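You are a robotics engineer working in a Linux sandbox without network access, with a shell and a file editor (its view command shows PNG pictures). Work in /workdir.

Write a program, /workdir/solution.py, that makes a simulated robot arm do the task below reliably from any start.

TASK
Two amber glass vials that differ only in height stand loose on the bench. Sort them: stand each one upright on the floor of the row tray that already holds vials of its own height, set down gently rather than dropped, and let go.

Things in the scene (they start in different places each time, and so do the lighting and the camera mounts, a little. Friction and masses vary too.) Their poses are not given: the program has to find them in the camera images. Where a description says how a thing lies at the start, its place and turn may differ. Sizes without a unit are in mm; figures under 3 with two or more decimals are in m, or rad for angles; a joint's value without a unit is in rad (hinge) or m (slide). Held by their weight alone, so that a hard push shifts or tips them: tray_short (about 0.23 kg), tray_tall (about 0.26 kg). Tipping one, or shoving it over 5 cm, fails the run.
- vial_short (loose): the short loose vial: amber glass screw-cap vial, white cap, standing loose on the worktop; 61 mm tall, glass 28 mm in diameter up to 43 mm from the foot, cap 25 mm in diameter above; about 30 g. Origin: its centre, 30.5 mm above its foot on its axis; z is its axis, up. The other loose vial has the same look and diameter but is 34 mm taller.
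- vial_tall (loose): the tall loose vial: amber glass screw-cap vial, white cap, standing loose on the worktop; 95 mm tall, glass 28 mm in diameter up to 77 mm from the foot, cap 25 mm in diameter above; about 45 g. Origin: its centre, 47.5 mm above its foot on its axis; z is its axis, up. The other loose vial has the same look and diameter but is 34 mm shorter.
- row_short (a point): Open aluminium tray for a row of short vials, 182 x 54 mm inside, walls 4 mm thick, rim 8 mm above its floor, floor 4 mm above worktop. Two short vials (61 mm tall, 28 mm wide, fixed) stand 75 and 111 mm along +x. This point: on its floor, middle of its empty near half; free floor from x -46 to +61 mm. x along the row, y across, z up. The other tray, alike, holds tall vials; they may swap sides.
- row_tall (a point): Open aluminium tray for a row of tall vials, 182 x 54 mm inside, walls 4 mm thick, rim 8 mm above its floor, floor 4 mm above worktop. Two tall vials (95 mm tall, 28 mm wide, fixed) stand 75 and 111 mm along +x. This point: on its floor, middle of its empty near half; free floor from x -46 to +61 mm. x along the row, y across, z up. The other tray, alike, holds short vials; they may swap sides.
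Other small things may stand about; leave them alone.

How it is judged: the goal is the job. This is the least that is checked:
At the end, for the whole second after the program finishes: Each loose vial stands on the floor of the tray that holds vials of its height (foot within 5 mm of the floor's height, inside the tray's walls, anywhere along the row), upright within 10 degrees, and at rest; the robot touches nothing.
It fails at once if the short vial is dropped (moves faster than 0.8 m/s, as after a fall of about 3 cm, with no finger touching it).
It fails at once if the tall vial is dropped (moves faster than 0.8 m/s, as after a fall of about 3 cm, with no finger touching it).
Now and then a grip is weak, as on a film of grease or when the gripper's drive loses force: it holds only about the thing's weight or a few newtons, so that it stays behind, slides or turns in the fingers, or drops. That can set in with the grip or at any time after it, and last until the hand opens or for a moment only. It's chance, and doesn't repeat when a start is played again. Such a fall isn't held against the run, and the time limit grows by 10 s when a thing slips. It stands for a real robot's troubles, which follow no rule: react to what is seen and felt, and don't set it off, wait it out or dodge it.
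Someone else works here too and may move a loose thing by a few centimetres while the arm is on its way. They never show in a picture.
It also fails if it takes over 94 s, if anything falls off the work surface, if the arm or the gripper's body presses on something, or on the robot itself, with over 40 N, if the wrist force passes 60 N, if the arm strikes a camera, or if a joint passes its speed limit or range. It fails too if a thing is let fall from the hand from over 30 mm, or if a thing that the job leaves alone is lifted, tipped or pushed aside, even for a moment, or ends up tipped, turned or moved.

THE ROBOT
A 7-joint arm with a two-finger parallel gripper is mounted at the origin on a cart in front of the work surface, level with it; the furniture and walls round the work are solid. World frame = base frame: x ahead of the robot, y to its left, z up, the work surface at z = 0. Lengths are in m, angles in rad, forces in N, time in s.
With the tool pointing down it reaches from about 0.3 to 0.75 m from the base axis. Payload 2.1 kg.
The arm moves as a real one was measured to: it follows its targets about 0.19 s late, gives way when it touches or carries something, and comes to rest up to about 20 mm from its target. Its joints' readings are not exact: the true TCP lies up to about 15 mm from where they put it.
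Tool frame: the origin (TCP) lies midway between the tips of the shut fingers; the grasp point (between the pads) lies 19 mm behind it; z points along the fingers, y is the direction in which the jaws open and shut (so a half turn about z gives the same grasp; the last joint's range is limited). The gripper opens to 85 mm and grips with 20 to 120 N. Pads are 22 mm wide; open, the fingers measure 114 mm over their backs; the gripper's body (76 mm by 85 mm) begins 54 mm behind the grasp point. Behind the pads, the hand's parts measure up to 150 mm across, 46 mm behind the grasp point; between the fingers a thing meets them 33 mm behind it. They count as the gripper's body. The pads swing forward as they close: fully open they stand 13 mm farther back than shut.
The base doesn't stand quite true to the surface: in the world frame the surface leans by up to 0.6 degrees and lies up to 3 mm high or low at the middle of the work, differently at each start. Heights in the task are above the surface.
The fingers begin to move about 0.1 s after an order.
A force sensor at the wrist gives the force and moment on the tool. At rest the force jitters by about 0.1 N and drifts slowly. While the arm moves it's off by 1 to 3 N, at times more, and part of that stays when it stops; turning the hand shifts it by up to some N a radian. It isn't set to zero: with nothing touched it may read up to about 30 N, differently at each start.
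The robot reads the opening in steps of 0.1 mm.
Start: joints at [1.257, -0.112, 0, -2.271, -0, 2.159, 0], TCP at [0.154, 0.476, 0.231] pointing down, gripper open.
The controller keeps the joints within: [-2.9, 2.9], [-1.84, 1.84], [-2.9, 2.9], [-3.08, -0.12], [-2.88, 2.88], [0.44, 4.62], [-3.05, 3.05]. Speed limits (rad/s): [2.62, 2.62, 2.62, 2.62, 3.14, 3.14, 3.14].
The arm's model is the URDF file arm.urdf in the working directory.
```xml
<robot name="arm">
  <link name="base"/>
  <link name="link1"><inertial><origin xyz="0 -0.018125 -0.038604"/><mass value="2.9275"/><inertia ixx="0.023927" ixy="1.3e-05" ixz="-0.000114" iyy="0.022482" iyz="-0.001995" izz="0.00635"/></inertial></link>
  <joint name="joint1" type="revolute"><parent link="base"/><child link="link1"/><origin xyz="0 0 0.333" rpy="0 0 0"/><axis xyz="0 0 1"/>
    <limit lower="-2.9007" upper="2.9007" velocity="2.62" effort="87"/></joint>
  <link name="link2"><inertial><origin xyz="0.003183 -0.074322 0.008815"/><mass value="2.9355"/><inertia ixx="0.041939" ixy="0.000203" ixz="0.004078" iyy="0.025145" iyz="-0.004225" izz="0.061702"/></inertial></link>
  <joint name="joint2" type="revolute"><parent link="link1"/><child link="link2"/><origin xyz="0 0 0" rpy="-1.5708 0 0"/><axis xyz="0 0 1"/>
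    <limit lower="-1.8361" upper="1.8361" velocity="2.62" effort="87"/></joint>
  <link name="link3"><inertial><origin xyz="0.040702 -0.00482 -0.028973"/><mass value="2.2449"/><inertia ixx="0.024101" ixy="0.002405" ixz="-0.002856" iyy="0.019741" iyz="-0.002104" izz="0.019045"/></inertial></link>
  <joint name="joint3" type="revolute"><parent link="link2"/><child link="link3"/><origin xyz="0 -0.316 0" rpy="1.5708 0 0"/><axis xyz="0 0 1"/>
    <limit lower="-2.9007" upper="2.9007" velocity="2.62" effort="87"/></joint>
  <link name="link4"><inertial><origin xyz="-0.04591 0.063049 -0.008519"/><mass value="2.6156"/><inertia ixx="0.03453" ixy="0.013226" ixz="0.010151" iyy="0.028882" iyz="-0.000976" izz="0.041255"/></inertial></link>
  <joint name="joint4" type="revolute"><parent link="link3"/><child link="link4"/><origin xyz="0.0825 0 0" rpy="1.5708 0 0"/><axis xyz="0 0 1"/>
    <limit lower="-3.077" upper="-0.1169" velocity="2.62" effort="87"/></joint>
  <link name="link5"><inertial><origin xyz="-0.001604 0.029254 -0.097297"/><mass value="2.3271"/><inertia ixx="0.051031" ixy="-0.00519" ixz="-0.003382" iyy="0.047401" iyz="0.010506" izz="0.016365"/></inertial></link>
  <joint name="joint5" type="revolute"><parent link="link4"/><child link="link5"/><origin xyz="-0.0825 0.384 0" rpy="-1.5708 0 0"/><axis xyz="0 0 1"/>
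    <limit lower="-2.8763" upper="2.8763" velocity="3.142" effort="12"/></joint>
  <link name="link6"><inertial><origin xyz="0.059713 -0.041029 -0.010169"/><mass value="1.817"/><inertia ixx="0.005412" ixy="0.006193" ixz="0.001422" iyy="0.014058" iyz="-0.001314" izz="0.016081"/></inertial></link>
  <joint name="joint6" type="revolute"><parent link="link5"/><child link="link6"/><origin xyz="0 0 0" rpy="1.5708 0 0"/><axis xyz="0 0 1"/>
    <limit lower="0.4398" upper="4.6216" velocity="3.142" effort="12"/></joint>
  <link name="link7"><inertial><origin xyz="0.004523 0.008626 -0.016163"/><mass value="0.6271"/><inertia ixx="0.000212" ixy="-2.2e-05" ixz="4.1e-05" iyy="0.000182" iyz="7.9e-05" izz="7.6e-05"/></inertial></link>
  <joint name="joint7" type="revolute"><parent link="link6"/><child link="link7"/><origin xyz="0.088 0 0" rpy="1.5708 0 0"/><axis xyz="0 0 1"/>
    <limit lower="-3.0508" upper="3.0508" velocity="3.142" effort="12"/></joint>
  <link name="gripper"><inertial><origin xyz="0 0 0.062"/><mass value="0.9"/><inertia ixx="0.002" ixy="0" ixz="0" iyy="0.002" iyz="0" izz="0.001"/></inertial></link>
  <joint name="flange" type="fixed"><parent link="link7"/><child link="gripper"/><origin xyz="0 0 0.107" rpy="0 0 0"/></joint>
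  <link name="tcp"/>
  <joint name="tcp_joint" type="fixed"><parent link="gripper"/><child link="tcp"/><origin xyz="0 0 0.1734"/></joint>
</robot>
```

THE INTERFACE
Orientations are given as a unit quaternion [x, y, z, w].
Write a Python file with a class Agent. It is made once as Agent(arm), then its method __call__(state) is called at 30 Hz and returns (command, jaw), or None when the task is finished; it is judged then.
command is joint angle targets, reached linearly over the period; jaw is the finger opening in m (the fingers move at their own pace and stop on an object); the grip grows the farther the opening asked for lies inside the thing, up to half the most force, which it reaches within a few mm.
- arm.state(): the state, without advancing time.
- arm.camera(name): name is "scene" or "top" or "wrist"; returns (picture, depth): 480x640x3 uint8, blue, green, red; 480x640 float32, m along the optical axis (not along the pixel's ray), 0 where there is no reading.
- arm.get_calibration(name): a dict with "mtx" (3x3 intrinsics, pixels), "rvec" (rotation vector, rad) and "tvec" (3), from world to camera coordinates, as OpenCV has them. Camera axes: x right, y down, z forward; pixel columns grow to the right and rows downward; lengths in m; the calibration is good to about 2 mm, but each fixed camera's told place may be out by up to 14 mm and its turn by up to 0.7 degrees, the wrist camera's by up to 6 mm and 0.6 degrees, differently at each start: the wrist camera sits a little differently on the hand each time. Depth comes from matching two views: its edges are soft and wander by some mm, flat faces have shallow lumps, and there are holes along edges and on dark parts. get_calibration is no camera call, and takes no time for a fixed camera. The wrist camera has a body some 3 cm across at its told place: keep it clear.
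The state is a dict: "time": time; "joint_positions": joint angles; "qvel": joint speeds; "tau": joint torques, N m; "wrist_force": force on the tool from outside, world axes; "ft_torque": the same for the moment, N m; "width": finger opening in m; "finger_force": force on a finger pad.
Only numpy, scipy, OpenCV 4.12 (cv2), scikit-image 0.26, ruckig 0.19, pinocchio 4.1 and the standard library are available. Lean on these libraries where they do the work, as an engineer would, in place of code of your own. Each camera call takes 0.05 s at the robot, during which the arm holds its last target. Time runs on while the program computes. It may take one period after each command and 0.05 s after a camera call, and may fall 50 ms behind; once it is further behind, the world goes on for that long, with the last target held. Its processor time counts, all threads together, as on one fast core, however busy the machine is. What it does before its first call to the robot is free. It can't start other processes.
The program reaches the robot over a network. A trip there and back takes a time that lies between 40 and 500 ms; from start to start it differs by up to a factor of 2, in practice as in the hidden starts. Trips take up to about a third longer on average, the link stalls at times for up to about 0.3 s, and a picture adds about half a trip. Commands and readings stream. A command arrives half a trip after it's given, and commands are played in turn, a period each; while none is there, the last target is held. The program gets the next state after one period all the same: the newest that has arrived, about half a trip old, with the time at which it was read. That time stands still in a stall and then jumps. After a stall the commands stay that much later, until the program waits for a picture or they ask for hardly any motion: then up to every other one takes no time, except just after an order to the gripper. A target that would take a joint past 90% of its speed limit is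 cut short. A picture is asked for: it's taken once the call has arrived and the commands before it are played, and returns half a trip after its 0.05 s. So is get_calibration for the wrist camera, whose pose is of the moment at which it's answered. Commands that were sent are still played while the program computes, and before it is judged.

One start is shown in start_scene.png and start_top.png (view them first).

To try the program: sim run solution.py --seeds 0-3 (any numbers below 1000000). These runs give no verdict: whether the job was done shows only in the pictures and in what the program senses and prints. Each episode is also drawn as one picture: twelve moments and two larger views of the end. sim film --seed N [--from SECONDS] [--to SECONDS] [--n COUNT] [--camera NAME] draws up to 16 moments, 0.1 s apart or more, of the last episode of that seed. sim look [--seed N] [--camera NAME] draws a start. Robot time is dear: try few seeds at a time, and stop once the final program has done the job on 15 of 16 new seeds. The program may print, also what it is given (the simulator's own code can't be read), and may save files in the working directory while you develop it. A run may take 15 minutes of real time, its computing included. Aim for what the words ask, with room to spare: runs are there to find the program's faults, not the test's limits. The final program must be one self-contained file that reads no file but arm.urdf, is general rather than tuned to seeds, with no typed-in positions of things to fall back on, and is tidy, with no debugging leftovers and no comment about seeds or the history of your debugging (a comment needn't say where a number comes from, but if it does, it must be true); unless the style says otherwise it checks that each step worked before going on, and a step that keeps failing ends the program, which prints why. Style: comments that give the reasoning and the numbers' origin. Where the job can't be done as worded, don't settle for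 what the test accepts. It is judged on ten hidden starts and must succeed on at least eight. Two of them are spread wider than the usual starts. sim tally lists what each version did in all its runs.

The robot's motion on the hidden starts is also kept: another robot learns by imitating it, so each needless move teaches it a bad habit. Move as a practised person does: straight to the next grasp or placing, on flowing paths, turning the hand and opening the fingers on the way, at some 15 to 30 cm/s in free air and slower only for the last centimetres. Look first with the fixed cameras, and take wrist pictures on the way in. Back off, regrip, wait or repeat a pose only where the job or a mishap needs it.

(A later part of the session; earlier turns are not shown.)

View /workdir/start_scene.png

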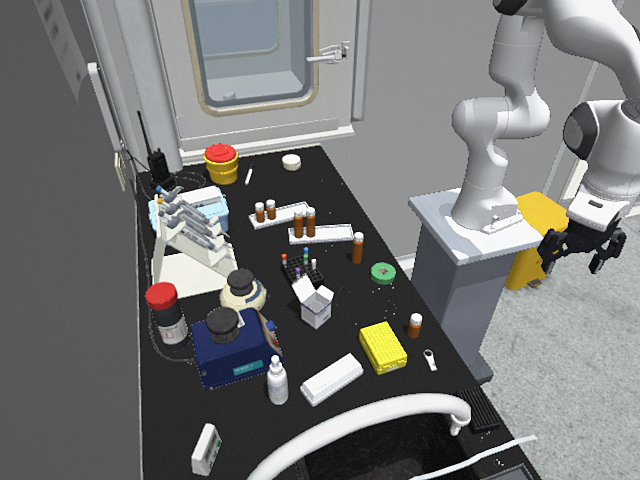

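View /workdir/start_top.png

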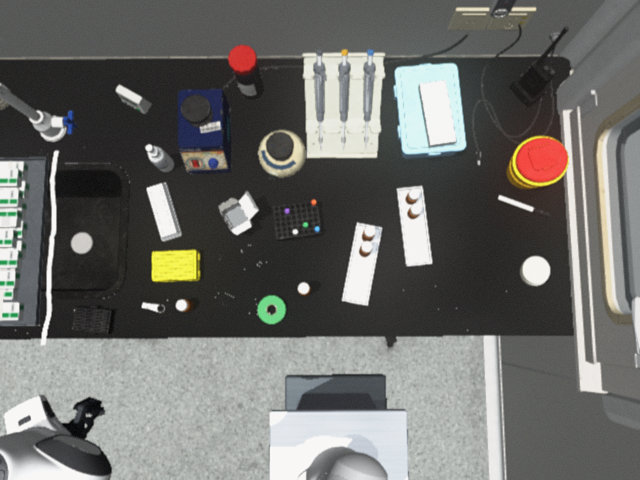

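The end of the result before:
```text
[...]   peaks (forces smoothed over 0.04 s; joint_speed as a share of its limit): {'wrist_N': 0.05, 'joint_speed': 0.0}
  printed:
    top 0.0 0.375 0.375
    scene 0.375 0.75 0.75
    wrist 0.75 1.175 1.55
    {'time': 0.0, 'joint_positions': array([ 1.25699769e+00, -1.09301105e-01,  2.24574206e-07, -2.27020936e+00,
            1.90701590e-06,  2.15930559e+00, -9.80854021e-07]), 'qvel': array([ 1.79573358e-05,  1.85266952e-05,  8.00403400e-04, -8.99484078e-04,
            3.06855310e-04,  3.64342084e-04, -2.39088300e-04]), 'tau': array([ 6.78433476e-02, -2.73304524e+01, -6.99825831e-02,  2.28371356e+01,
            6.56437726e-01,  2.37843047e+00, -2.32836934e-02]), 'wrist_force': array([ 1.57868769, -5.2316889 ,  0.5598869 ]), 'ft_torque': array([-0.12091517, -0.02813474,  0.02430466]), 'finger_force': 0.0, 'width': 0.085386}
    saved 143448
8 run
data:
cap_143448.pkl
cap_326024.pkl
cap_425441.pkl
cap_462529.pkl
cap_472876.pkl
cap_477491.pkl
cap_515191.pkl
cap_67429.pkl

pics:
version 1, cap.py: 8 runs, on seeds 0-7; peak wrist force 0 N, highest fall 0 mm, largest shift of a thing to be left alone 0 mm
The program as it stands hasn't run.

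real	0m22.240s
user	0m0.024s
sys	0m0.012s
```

```bash
cd /workdir/data; i=0; for k in 472876 477491 515191 326024 462529 425441 67429 143448; do mv cap_$k.pkl s$i.pkl; i=$((i+1)); done; cd ..
cat > v.py <<'E'
import pickle,cv2,numpy as np, pinocchio as pin
np.set_printoptions(precision=4,suppress=True)
D=[pickle.load(open(f'data/s{i}.pkl','rb')) for i in range(8)]
m=pin.buildModelFromUrdf('arm.urdf');dd=m.createData()
for d in D:
  for n in ['top','scene','wrist']:
    c=d[n+'_cal'];R=cv2.Rodrigues(np.array(c['rvec']))[0];p=-R.T@np.ravel(c['tvec'])
    if n=='wrist':
        pin.framesForwardKinematics(m,dd,d['st']['joint_positions']);T=dd.oMf[m.getFrameId('tcp')]
        print('in tool',T.rotation.T@(p-T.translation),(T.rotation.T@R.T).ravel())
    else: print(n,p,R[2],np.array(c['mtx'])[[0,1,0,1],[0,1,2,2]])
print(T,c)
cv2.imwrite('pics/tops.png',np.vstack([np.hstack([d['top'][0][20:360] for d in D[i:i+2]]) for i in range(0,8,2)]))
cv2.imwrite('pics/scenes.png',np.vstack([np.hstack([d['scene'][0][100:,100:560] for d in D[i:i+4]]) for i in range(0,8,4)]))
d=D[0];o=[]
for n in ['top','scene','wrist']:
    c=d[n+'_cal'];R=cv2.Rodrigues(np.array(c['rvec']))[0];p=-R.T@np.ravel(c['tvec']);K=np.array(c['mtx'])
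    z=d[n][1];v,u=np.mgrid[:480,:640];P=np.dstack([(u-K[0,2])/K[0,0]*z,(v-K[1,2])/K[1,1]*z,z])@R+p
    h=cv2.applyColorMap(np.clip((P[...,2]+.02)/.15*255,0,255).astype('u1'),cv2.COLORMAP_TURBO);h[z==0]=0
    o.append(np.hstack([d[n][0],h]))
cv2.imwrite('pics/h.png',np.vstack(o))
E
python3 v.py
```

View /workdir/pics/tops.png

View /workdir/pics/scenes.png

View /workdir/pics/h.png

```text
top [0.3803 0.0402 1.3738] [ 0.1147  0.0039 -0.9934] [572.9145 572.9145 331.5059 246.2641]
scene [0.8312 0.8839 0.8784] [-0.2773 -0.6999 -0.6582] [448.419  448.419  323.1622 235.8285]
in tool [-0.0676  0.0068 -0.1427] [ 0.0011  0.9629  0.27   -1.      0.0008  0.0014  0.0012 -0.27    0.9629]
top [0.3812 0.041  1.3612] [ 0.0829 -0.0019 -0.9966] [572.9145 572.9145 331.5059 246.2641]
scene [0.8578 0.91   0.8626] [-0.2521 -0.7028 -0.6652] [448.419  448.419  323.1622 235.8285]
in tool [-0.0676  0.0068 -0.1427] [ 0.0012  0.9629  0.27   -1.      0.0008  0.0014  0.0012 -0.27    0.9629]
top [0.3607 0.0192 1.397 ] [ 0.1172  0.0116 -0.993 ] [572.9145 572.9145 331.5059 246.2641]
scene [0.8223 0.8889 0.8776] [-0.2531 -0.6954 -0.6726] [448.419  448.419  323.1622 235.8285]
in tool [-0.0676  0.0068 -0.1427] [ 0.0012  0.9629  0.27   -1.      0.0008  0.0014  0.0012 -0.27    0.9629]
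top [0.3637 0.0249 1.3874] [ 0.1083  0.001  -0.9941] [572.9145 572.9145 331.5059 246.2641]
scene [0.8273 0.9059 0.8798] [-0.254  -0.7046 -0.6626] [448.419  448.419  323.1622 235.8285]
in tool [-0.0676  0.0068 -0.1427] [ 0.0011  0.9629  0.27   -1.      0.0008  0.0014  0.0012 -0.27    0.9629]
top [0.3817 0.0396 1.357 ] [ 0.1111 -0.01   -0.9938] [572.9145 572.9145 331.5059 246.2641]
scene [0.8469 0.9184 0.8943] [-0.2547 -0.708  -0.6587] [448.419  448.419  323.1622 235.8285]
in tool [-0.0676  0.0068 -0.1427] [ 0.0012  0.9629  0.27   -1.      0.0008  0.0014  0.0012 -0.27    0.9629]
top [0.3509 0.0241 1.3848] [ 0.1243  0.0038 -0.9922] [572.9145 572.9145 331.5059 246.2641]
scene [0.8419 0.914  0.8756] [-0.2428 -0.7215 -0.6485] [448.419  448.419  323.1622 235.8285]
in tool [-0.0676  0.0068 -0.1427] [ 0.0012  0.9629  0.27   -1.      0.0008  0.0014  0.0012 -0.27    0.9629]
top [0.3648 0.0168 1.3957] [ 0.1046  0.0026 -0.9945] [572.9145 572.9145 331.5059 246.2641]
scene [0.8571 0.9218 0.8967] [-0.2545 -0.71   -0.6566] [448.419  448.419  323.1622 235.8285]
in tool [-0.0676  0.0068 -0.1427] [ 0.0011  0.9629  0.2699 -1.      0.0008  0.0014  0.0012 -0.2699  0.9629]
top [0.3628 0.0339 1.3597] [ 0.1096 -0.0189 -0.9938] [572.9145 572.9145 331.5059 246.2641]
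scene [0.8109 0.895  0.8727] [-0.2442 -0.7176 -0.6522] [448.419  448.419  323.1622 235.8285]
in tool [-0.0676  0.0068 -0.1427] [ 0.0011  0.9629  0.27   -1.      0.0008  0.0014  0.0012 -0.27    0.9629]
  R =
    0.308673     0.951168 -0.000503131
    0.951167    -0.308673  -0.00152167
 -0.00160267 -8.86414e-06    -0.999999
  p = 0.154349 0.475635 0.230442
 {'mtx': array([[358.6411,   0.    , 317.8935],
       [  0.    , 358.6411, 244.1137],
       [  0.    ,   0.    ,   1.    ]]), 'rvec': array([-0.4812, -3.0322, -0.4143]), 'tvec': array([ 0.0067, -0.517 ,  0.2434])}
```

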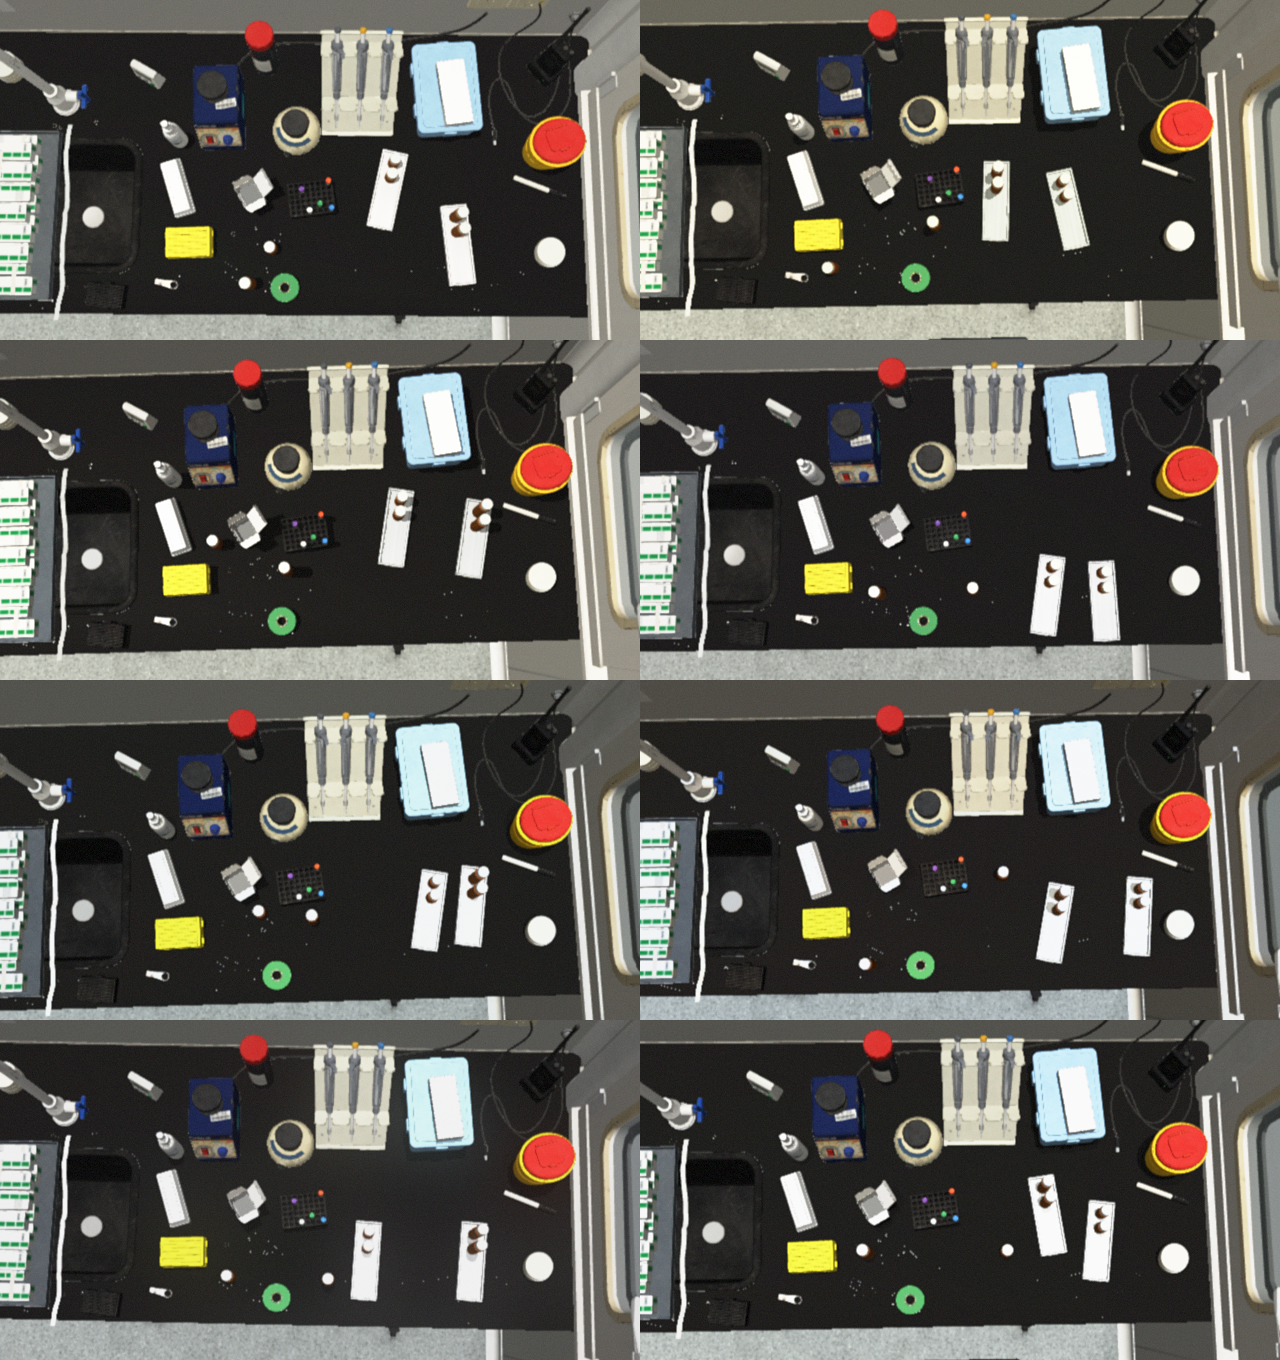

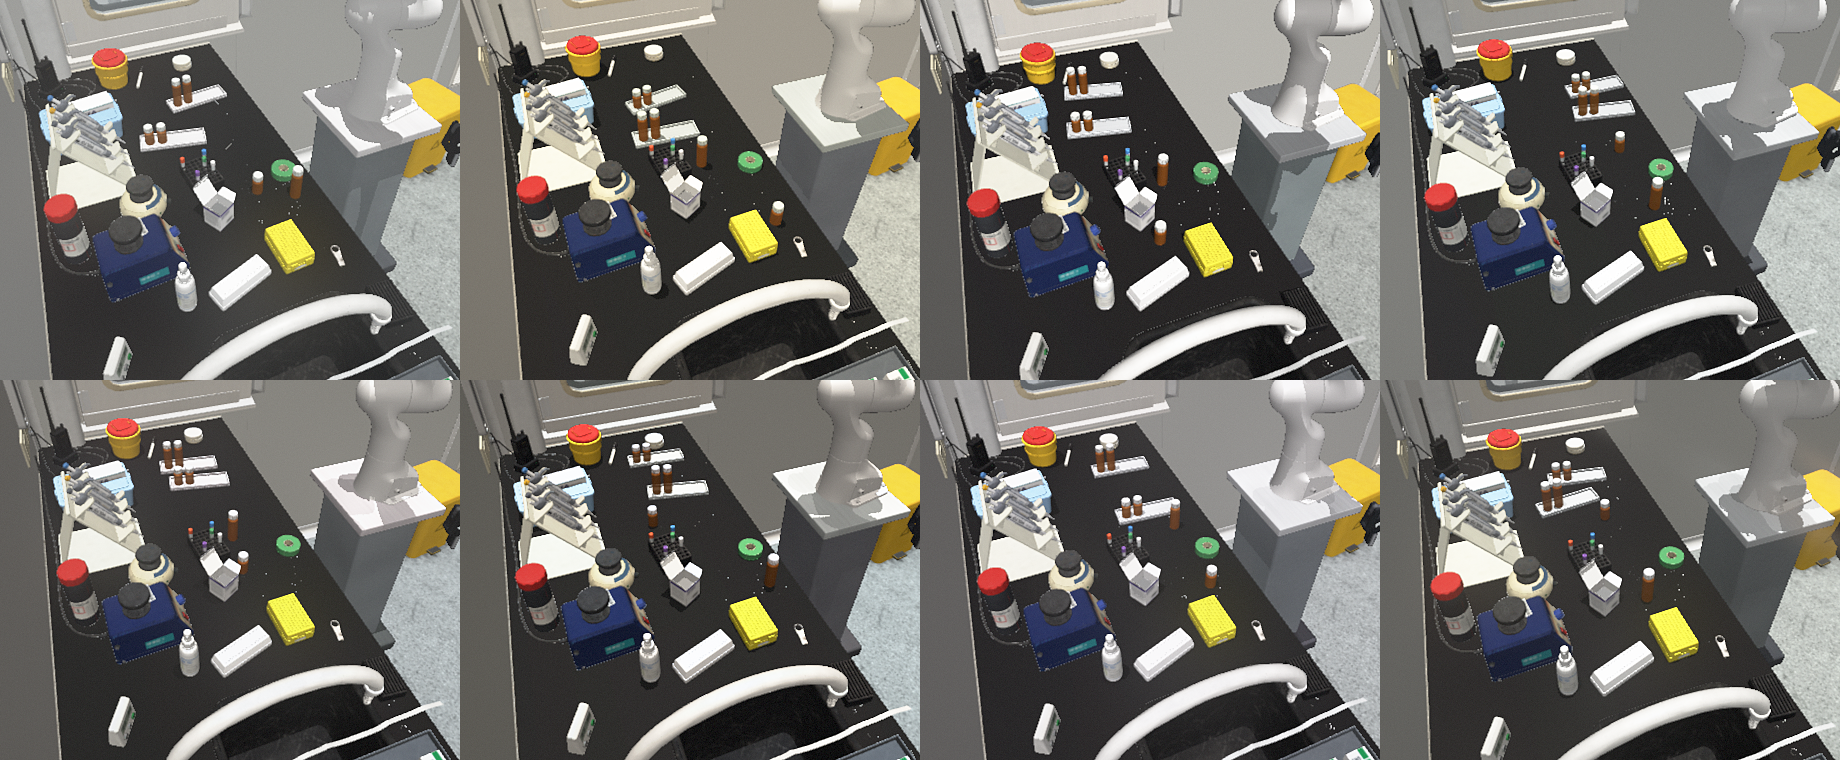

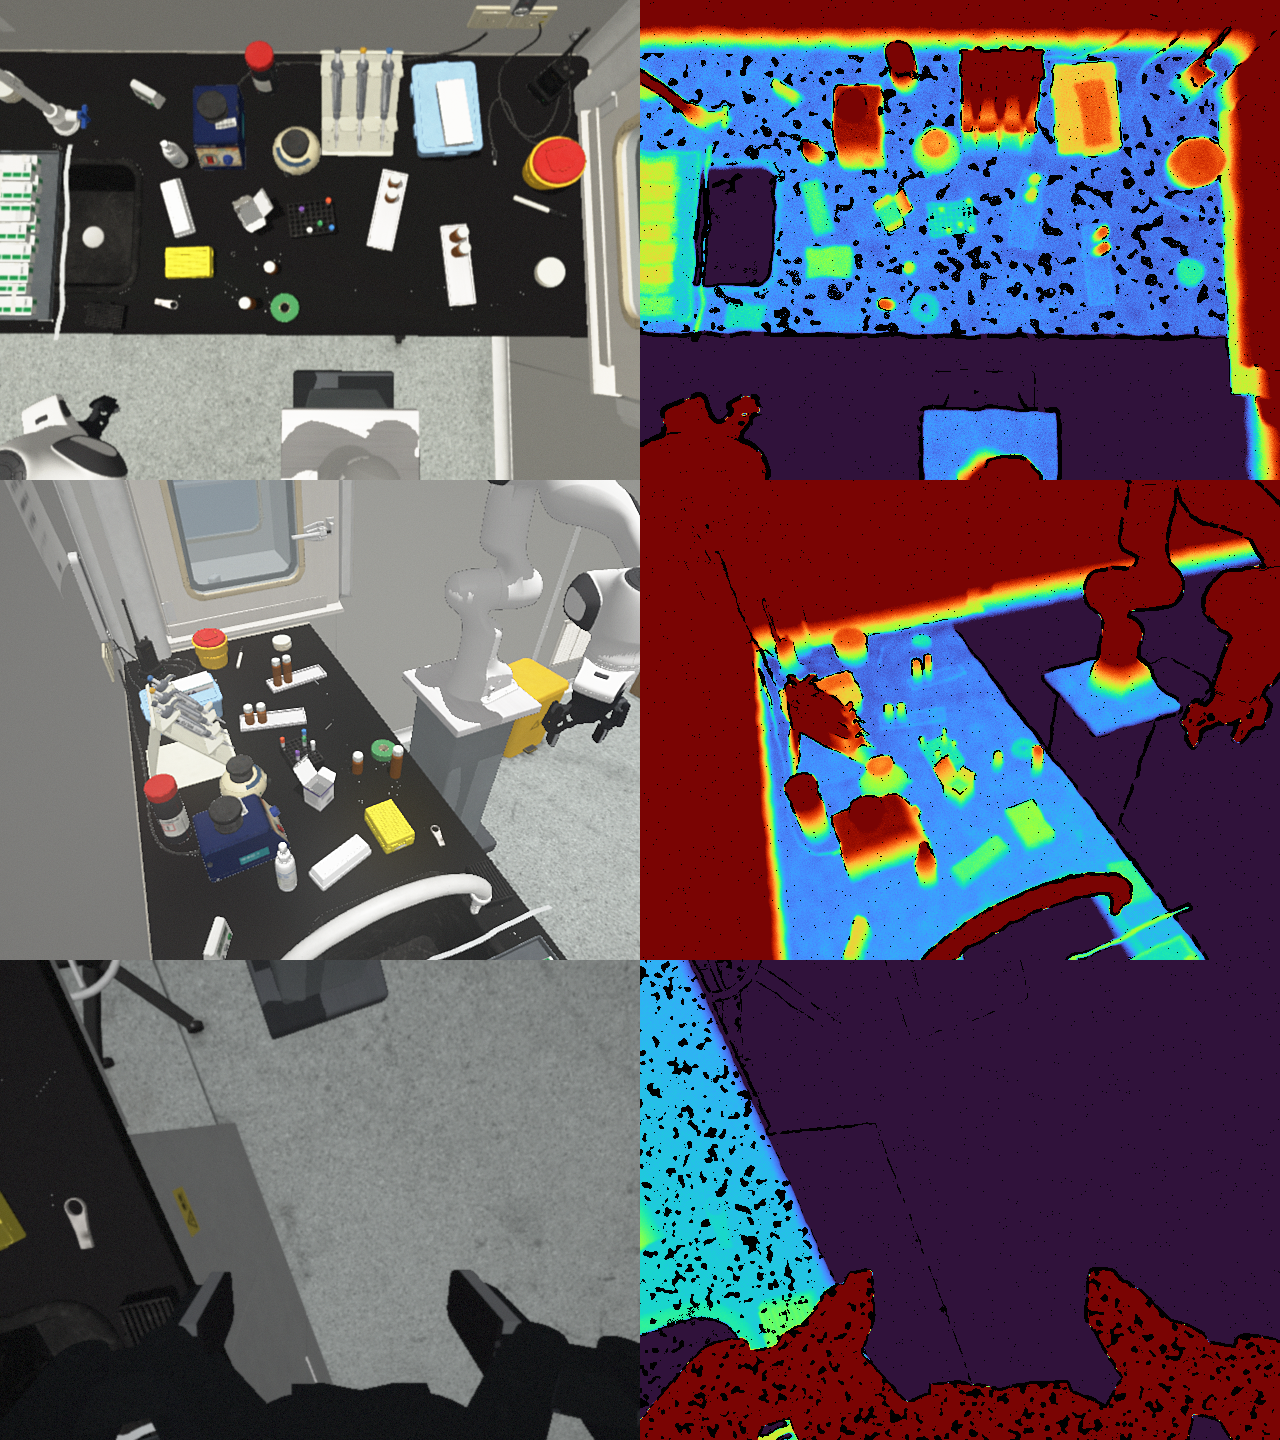

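```bash
cd /workdir; cat > v2.py <<'E'
import pickle,cv2,numpy as np
np.set_printoptions(precision=4,suppress=True,linewidth=200)
D=[pickle.load(open(f'data/s{i}.pkl','rb')) for i in range(8)]
def cloud(d,n):
    c=d[n+'_cal'];R=cv2.Rodrigues(np.array(c['rvec']))[0];p=-R.T@np.ravel(c['tvec']);K=np.array(c['mtx'])
    z=d[n][1];v,u=np.mgrid[:480,:640];return np.dstack([(u-K[0,2])/K[0,0]*z,(v-K[1,2])/K[1,1]*z,z])@R+p
o=[]
for i in (4,2):
    d=D[i];P=cloud(d,'top')
    h=cv2.applyColorMap(np.clip((P[...,2]+.02)/.15*255,0,255).astype('u1'),cv2.COLORMAP_TURBO);h[d['top'][1]==0]=0
    o+= [d['top'][0][160:300,190:520],h[160:300,190:520]]
cv2.imwrite('pics/z.png',cv2.resize(np.vstack(o),None,fx=3,fy=3,interpolation=0))
print((cloud(D[4],'top')[246:265,302:322,2]*1000).astype(int))
print(cv2.cvtColor(D[0]['scene'][0],cv2.COLOR_BGR2HSV)[285,388:404])
cv2.imwrite('pics/f.png',np.vstack([cv2.resize(np.hstack([(255*(d['wrist'][0][280:400,170:530]/255)**.5).astype('u1') for d in D[i:i+2]]),None,fx=2.5,fy=2.5,interpolation=0) for i in range(0,8,2)]))
E
python3 v2.py
```

View /workdir/pics/z.png

View /workdir/pics/f.png

```text
[[ -14  -13  -11   -7  -11  -10  -11  -15  -11  -10   -5  -11   -8  -13   -7  -14   -9  -11   -9  -14]
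 [ -10  -17  -14  -11  -10   -8  -16   -9   -6  -12   -6   -8   -9   -7   -8  -12  -14  -16   -9  -12]
 [ -14  -15  -16  -12   -6  -14   -4   -5   -6   -3   -1    3    2   -6   -8  -10  -13  -10   -9   -8]
 [ -14  -13  -12  -12  -15   -9   -3   11   19   23 1357 1357   18   10   -4   -4   -8   -9   -8  -12]
 [ -14  -14   -5   -7    0    4   21   31   44   55   54   54 1357   36   27    2   -4   -7  -14   -5]
 [ -10  -10  -11    0    4   27   40   56   69 1357   76   76   69   60 1357   24    0    0   -9  -11]
 [  -9  -14   -7    0   15   44   56   73   80   82   77   82   80   71   58   31   13   -4   -2   -7]
 [ -15   -9    0   10   25   54   73   80   85   89   87   87   81   83   68   49   22    6   -5  -12]
 [ -16  -11    1   19   40   66   76   81   80   79   84   85   82   82   72   54   30    6   -5   -8]
 [ -12   -9   -3 1357   46   63   75   84   79   86   82   84   80   82   68   54   25    3   -4   -2]
 [1357 1357 1357 1357 1357   64   75   75   81   82   85   82   81   78   70   52   31    2   -9  -12]
 [1357 1357 1357   12 1357 1357   65   74   79   83   84   81   79   71   60   43   21    9   -7   -8]
 [1357 1357 1357    7 1357 1357   65   66   75   75   75   73   71   65   53   36   14    2   -6   -4]
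 [1357 1357 1357    0   16 1357 1357 1357   66   63   62   63   63   53   42   25    5    0  -11  -10]
 [1357 1357 1357 1357    0 1357 1357 1357 1357   51   51   50   48   32   22    6    0   -7   -9   -6]
 [1357 1357 1357 1357 1357    6 1357 1357 1357   36   31   34   31   21   10    3   -3  -10   -4   -8]
 [1357 1357 1357 1357 1357   -2    0 1357 1357   18   14   21    8    3    0    1   -5   -6   -9   -5]
 [1357 1357 1357 1357 1357   -7   -8   -3    4   -1    2    0    0   -1   -4   -5   -7   -7   -3  -11]
 [1357 1357 1357 1357  -16   -8  -12   -4   -5   -6   -5   -6   -1   -6   -4   -4   -1  -10   -7   -9]]
[[ 18  23  55]
 [ 38  19  55]
 [ 13  87  70]
 [ 12 147  97]
 [ 13 145  97]
 [ 13 144  99]
 [ 13 152  97]
 [ 14 154 101]
 [ 12 153 107]
 [ 13 158 105]
 [ 15 148 105]
 [ 15 152 104]
 [ 13 163 108]
 [ 14 135  91]
 [ 75  19  54]
 [ 15  19  55]]
```

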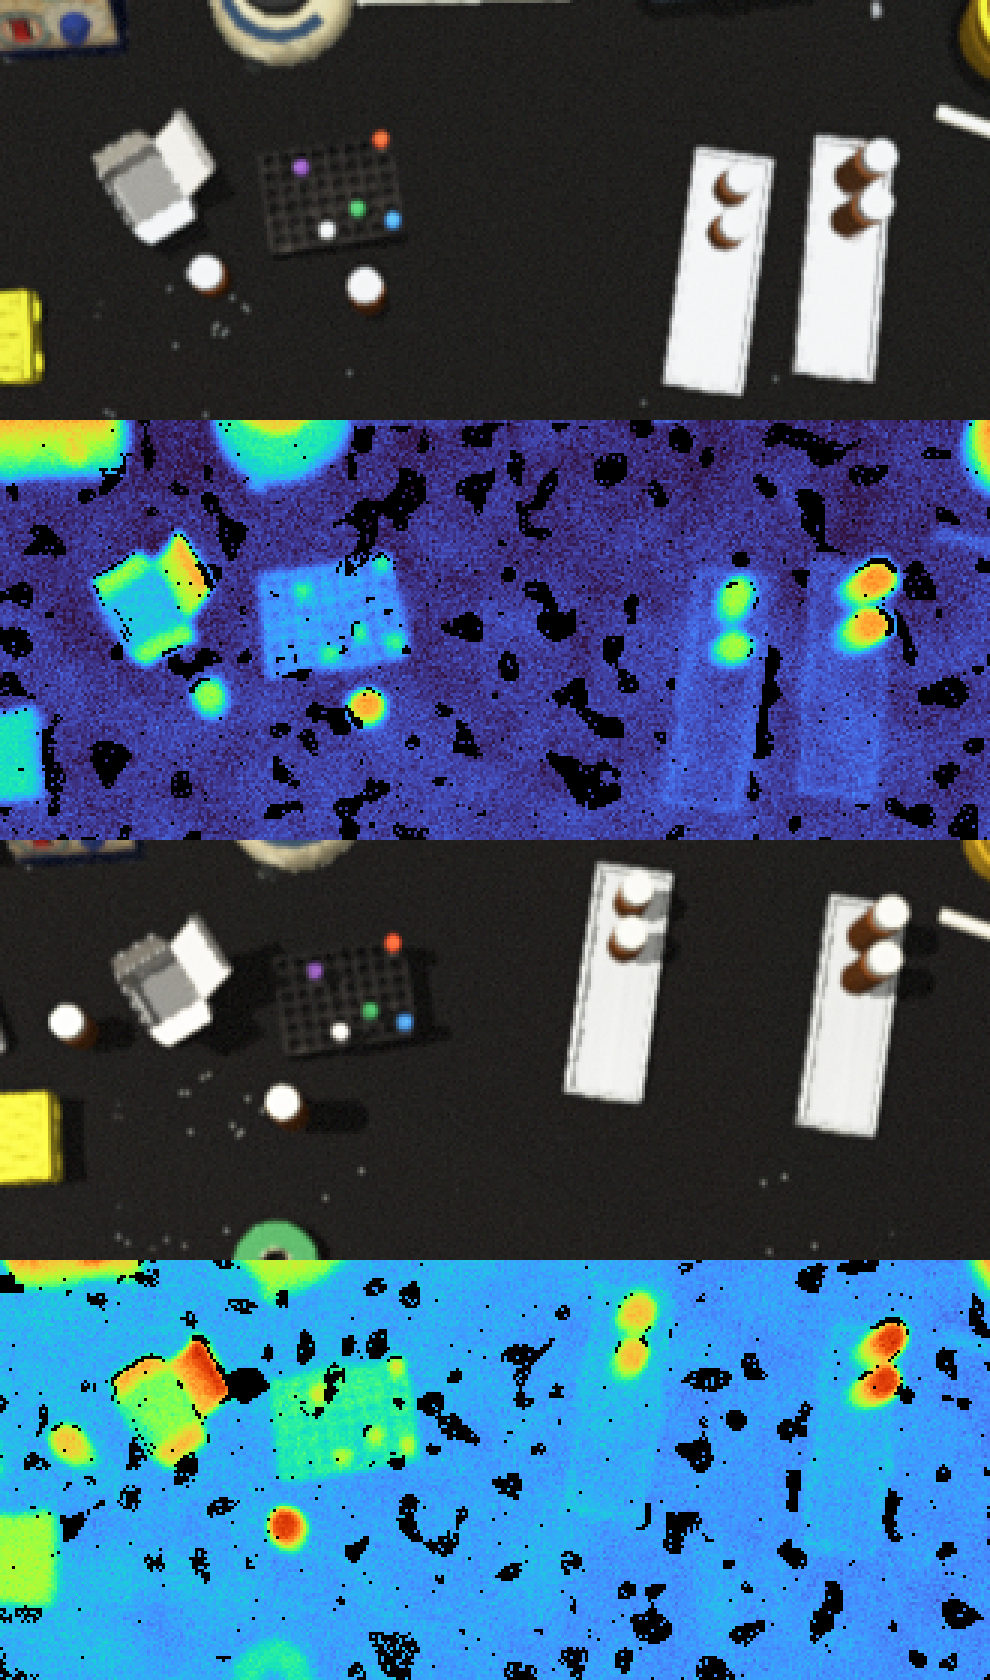

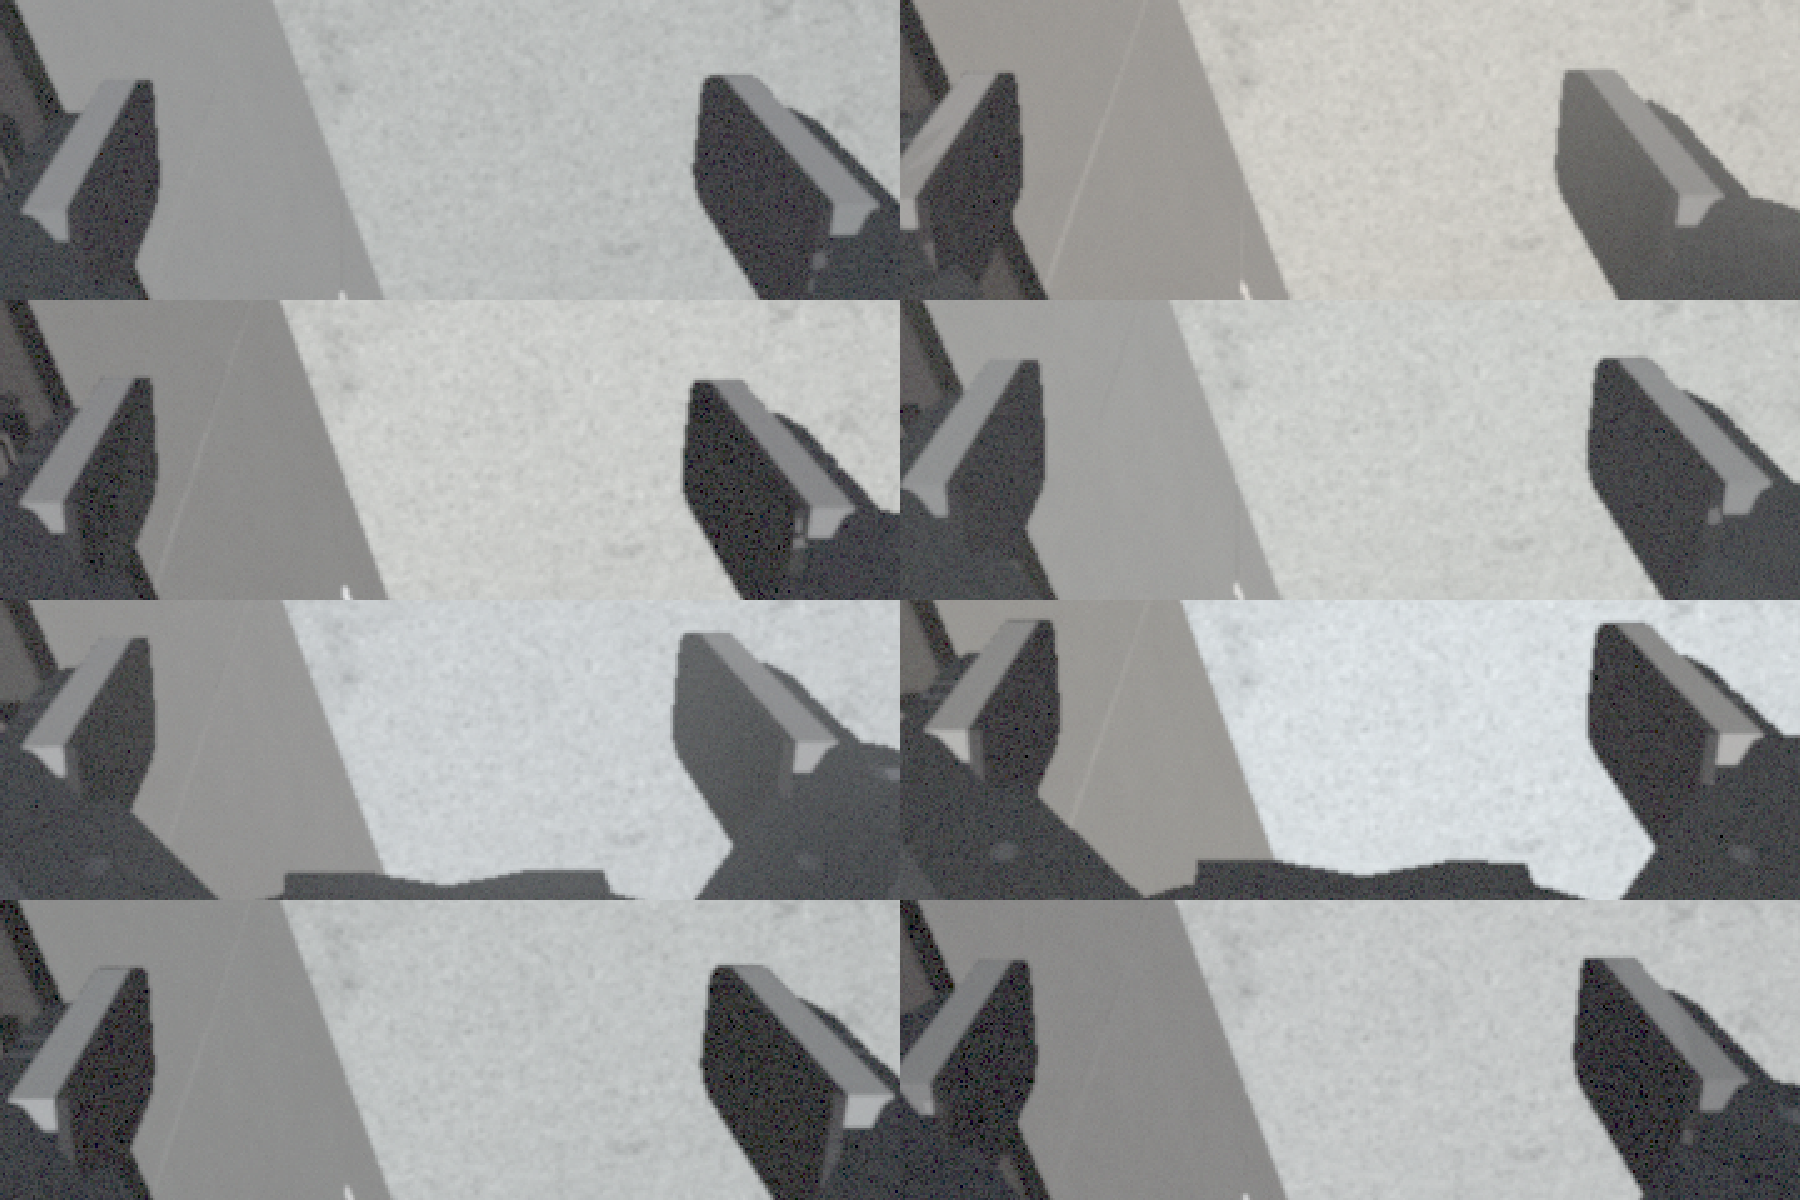

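```bash
cd /workdir; cat > per.py <<'E'
import cv2, numpy as np, pinocchio as pin
from scipy import ndimage
def pose(R,p):
    T=np.eye(4);T[:3,:3]=R;T[:3,3]=p;return T
def apply(T,p): return p@T[:3,:3].T+T[:3,3]
def cam_pose(c):
    R=cv2.Rodrigues(np.array(c['rvec'],float))[0];return pose(R.T,-R.T@np.ravel(c['tvec']))
def setback(w): return 0.0568-np.sqrt(0.057**2-(w/2-0.005)**2)
def mount_fit(img,K,mount,w):
    g=np.log(cv2.GaussianBlur(cv2.cvtColor(img,6).astype('f4'),(0,0),1.0)+10)
    tip=-setback(w);pts=[];out=[]
    for y in(-w/2,w/2):
        for x in np.linspace(-.008,.008,10): pts.append((x,y,tip));out.append((0,0,1))
        for s in(-1,1):
            for z in np.linspace(.004,.030,8): pts.append((s*.011,y,tip-z));out.append((s,0,0))
    inv=np.linalg.inv(mount);pts=np.array(pts)
    def proj(c): return c[...,:2]/c[...,2:]*K[0,0]+K[:2,2]
    c=apply(inv,pts);n=proj(apply(inv,pts+1e-3*np.array(out)))-proj(c)
    best=np.zeros(3)
    n*=1.5/np.linalg.norm(n,axis=1)[:,None]
    for step,k in((.001,8),(.00025,4)):
        sh=best+step*np.mgrid[-k:k+1,-k:k+1,-k:k+1].reshape(3,-1).T
        uv=proj(c[None]-(sh@mount[:3,:3])[:,None])
        s=np.clip(cv2.remap(g,(uv+n).astype('f4'),None,1)-cv2.remap(g,(uv-n).astype('f4'),None,1),0,None)
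        s=np.sqrt(s).mean(1);best=sh[s.argmax()]
    return best,s.max(),uv[s.argmax()]
if __name__=='__main__':
    import pickle,time
    np.set_printoptions(precision=4,suppress=True,linewidth=200)
    m=pin.buildModelFromUrdf('arm.urdf');dd=m.createData();o=[];al=[]
    for i in range(8):
        d=pickle.load(open(f'data/s{i}.pkl','rb'))
        pin.framesForwardKinematics(m,dd,d['st']['joint_positions']);T=dd.oMf[m.getFrameId('tcp')].homogeneous
        M=np.linalg.inv(T)@cam_pose(d['wrist_cal']);t=time.time();K=d['wrist_cal']['mtx']
        b,s,uv=mount_fit(d['wrist'][0],K,M,d['st']['width']);print(b*1000,s,time.time()-t)
        im=cv2.resize(d['wrist'][0],None,fx=3,fy=3)
        for p in uv: cv2.circle(im,tuple((p*3+1).astype(int)),1,(0,0,255),-1)
        o.append(im[880:1200,520:1560])
        z=d['wrist'][1];v,u=np.mgrid[:480,:640];P=apply(M,np.dstack([(u-K[0,2])/K[0,0]*z,(v-K[1,2])/K[1,1]*z,z]))+b
        al.append(P[(z>0)&(z<.2)])
    P=np.vstack(al);im=np.zeros((700,2080,3),'u1')
    for ax,off in((1,500),(0,1500)):
        u=(P[:,ax]*5000+off).astype(int);v=(P[:,2]*5000+650).astype(int);k=(v>=0)&(v<700)&(abs(u-off)<499);im[v[k],u[k]]=255
        for g in range(-500,500,50): im[:,off+g,2]=160
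    for g in range(0,700,50): im[g,:,2]=160
    cv2.imwrite('pics/f.png',np.vstack([np.hstack(o[i:i+2]) for i in(0,2)]+[im]))
E
python3 per.py
```

View /workdir/pics/f.png

```text
[-2.5   1.75  2.5 ] 0.7588114 0.04149198532104492
[-1.75 -4.    1.25] 0.62295526 0.03008556365966797
[-4.    0.75  0.25] 0.7388617 0.023014545440673828
[0.75 0.25 3.  ] 0.7468895 0.02458643913269043
[ 1.75  0.   -4.  ] 0.66392577 0.024690628051757812
[ 4.5   1.25 -1.5 ] 0.76982087 0.024564504623413086
[0.5  1.75 5.  ] 0.8119218 0.027827024459838867
[ 0.5  -1.75  2.75] 0.7674288 0.025314807891845703
```

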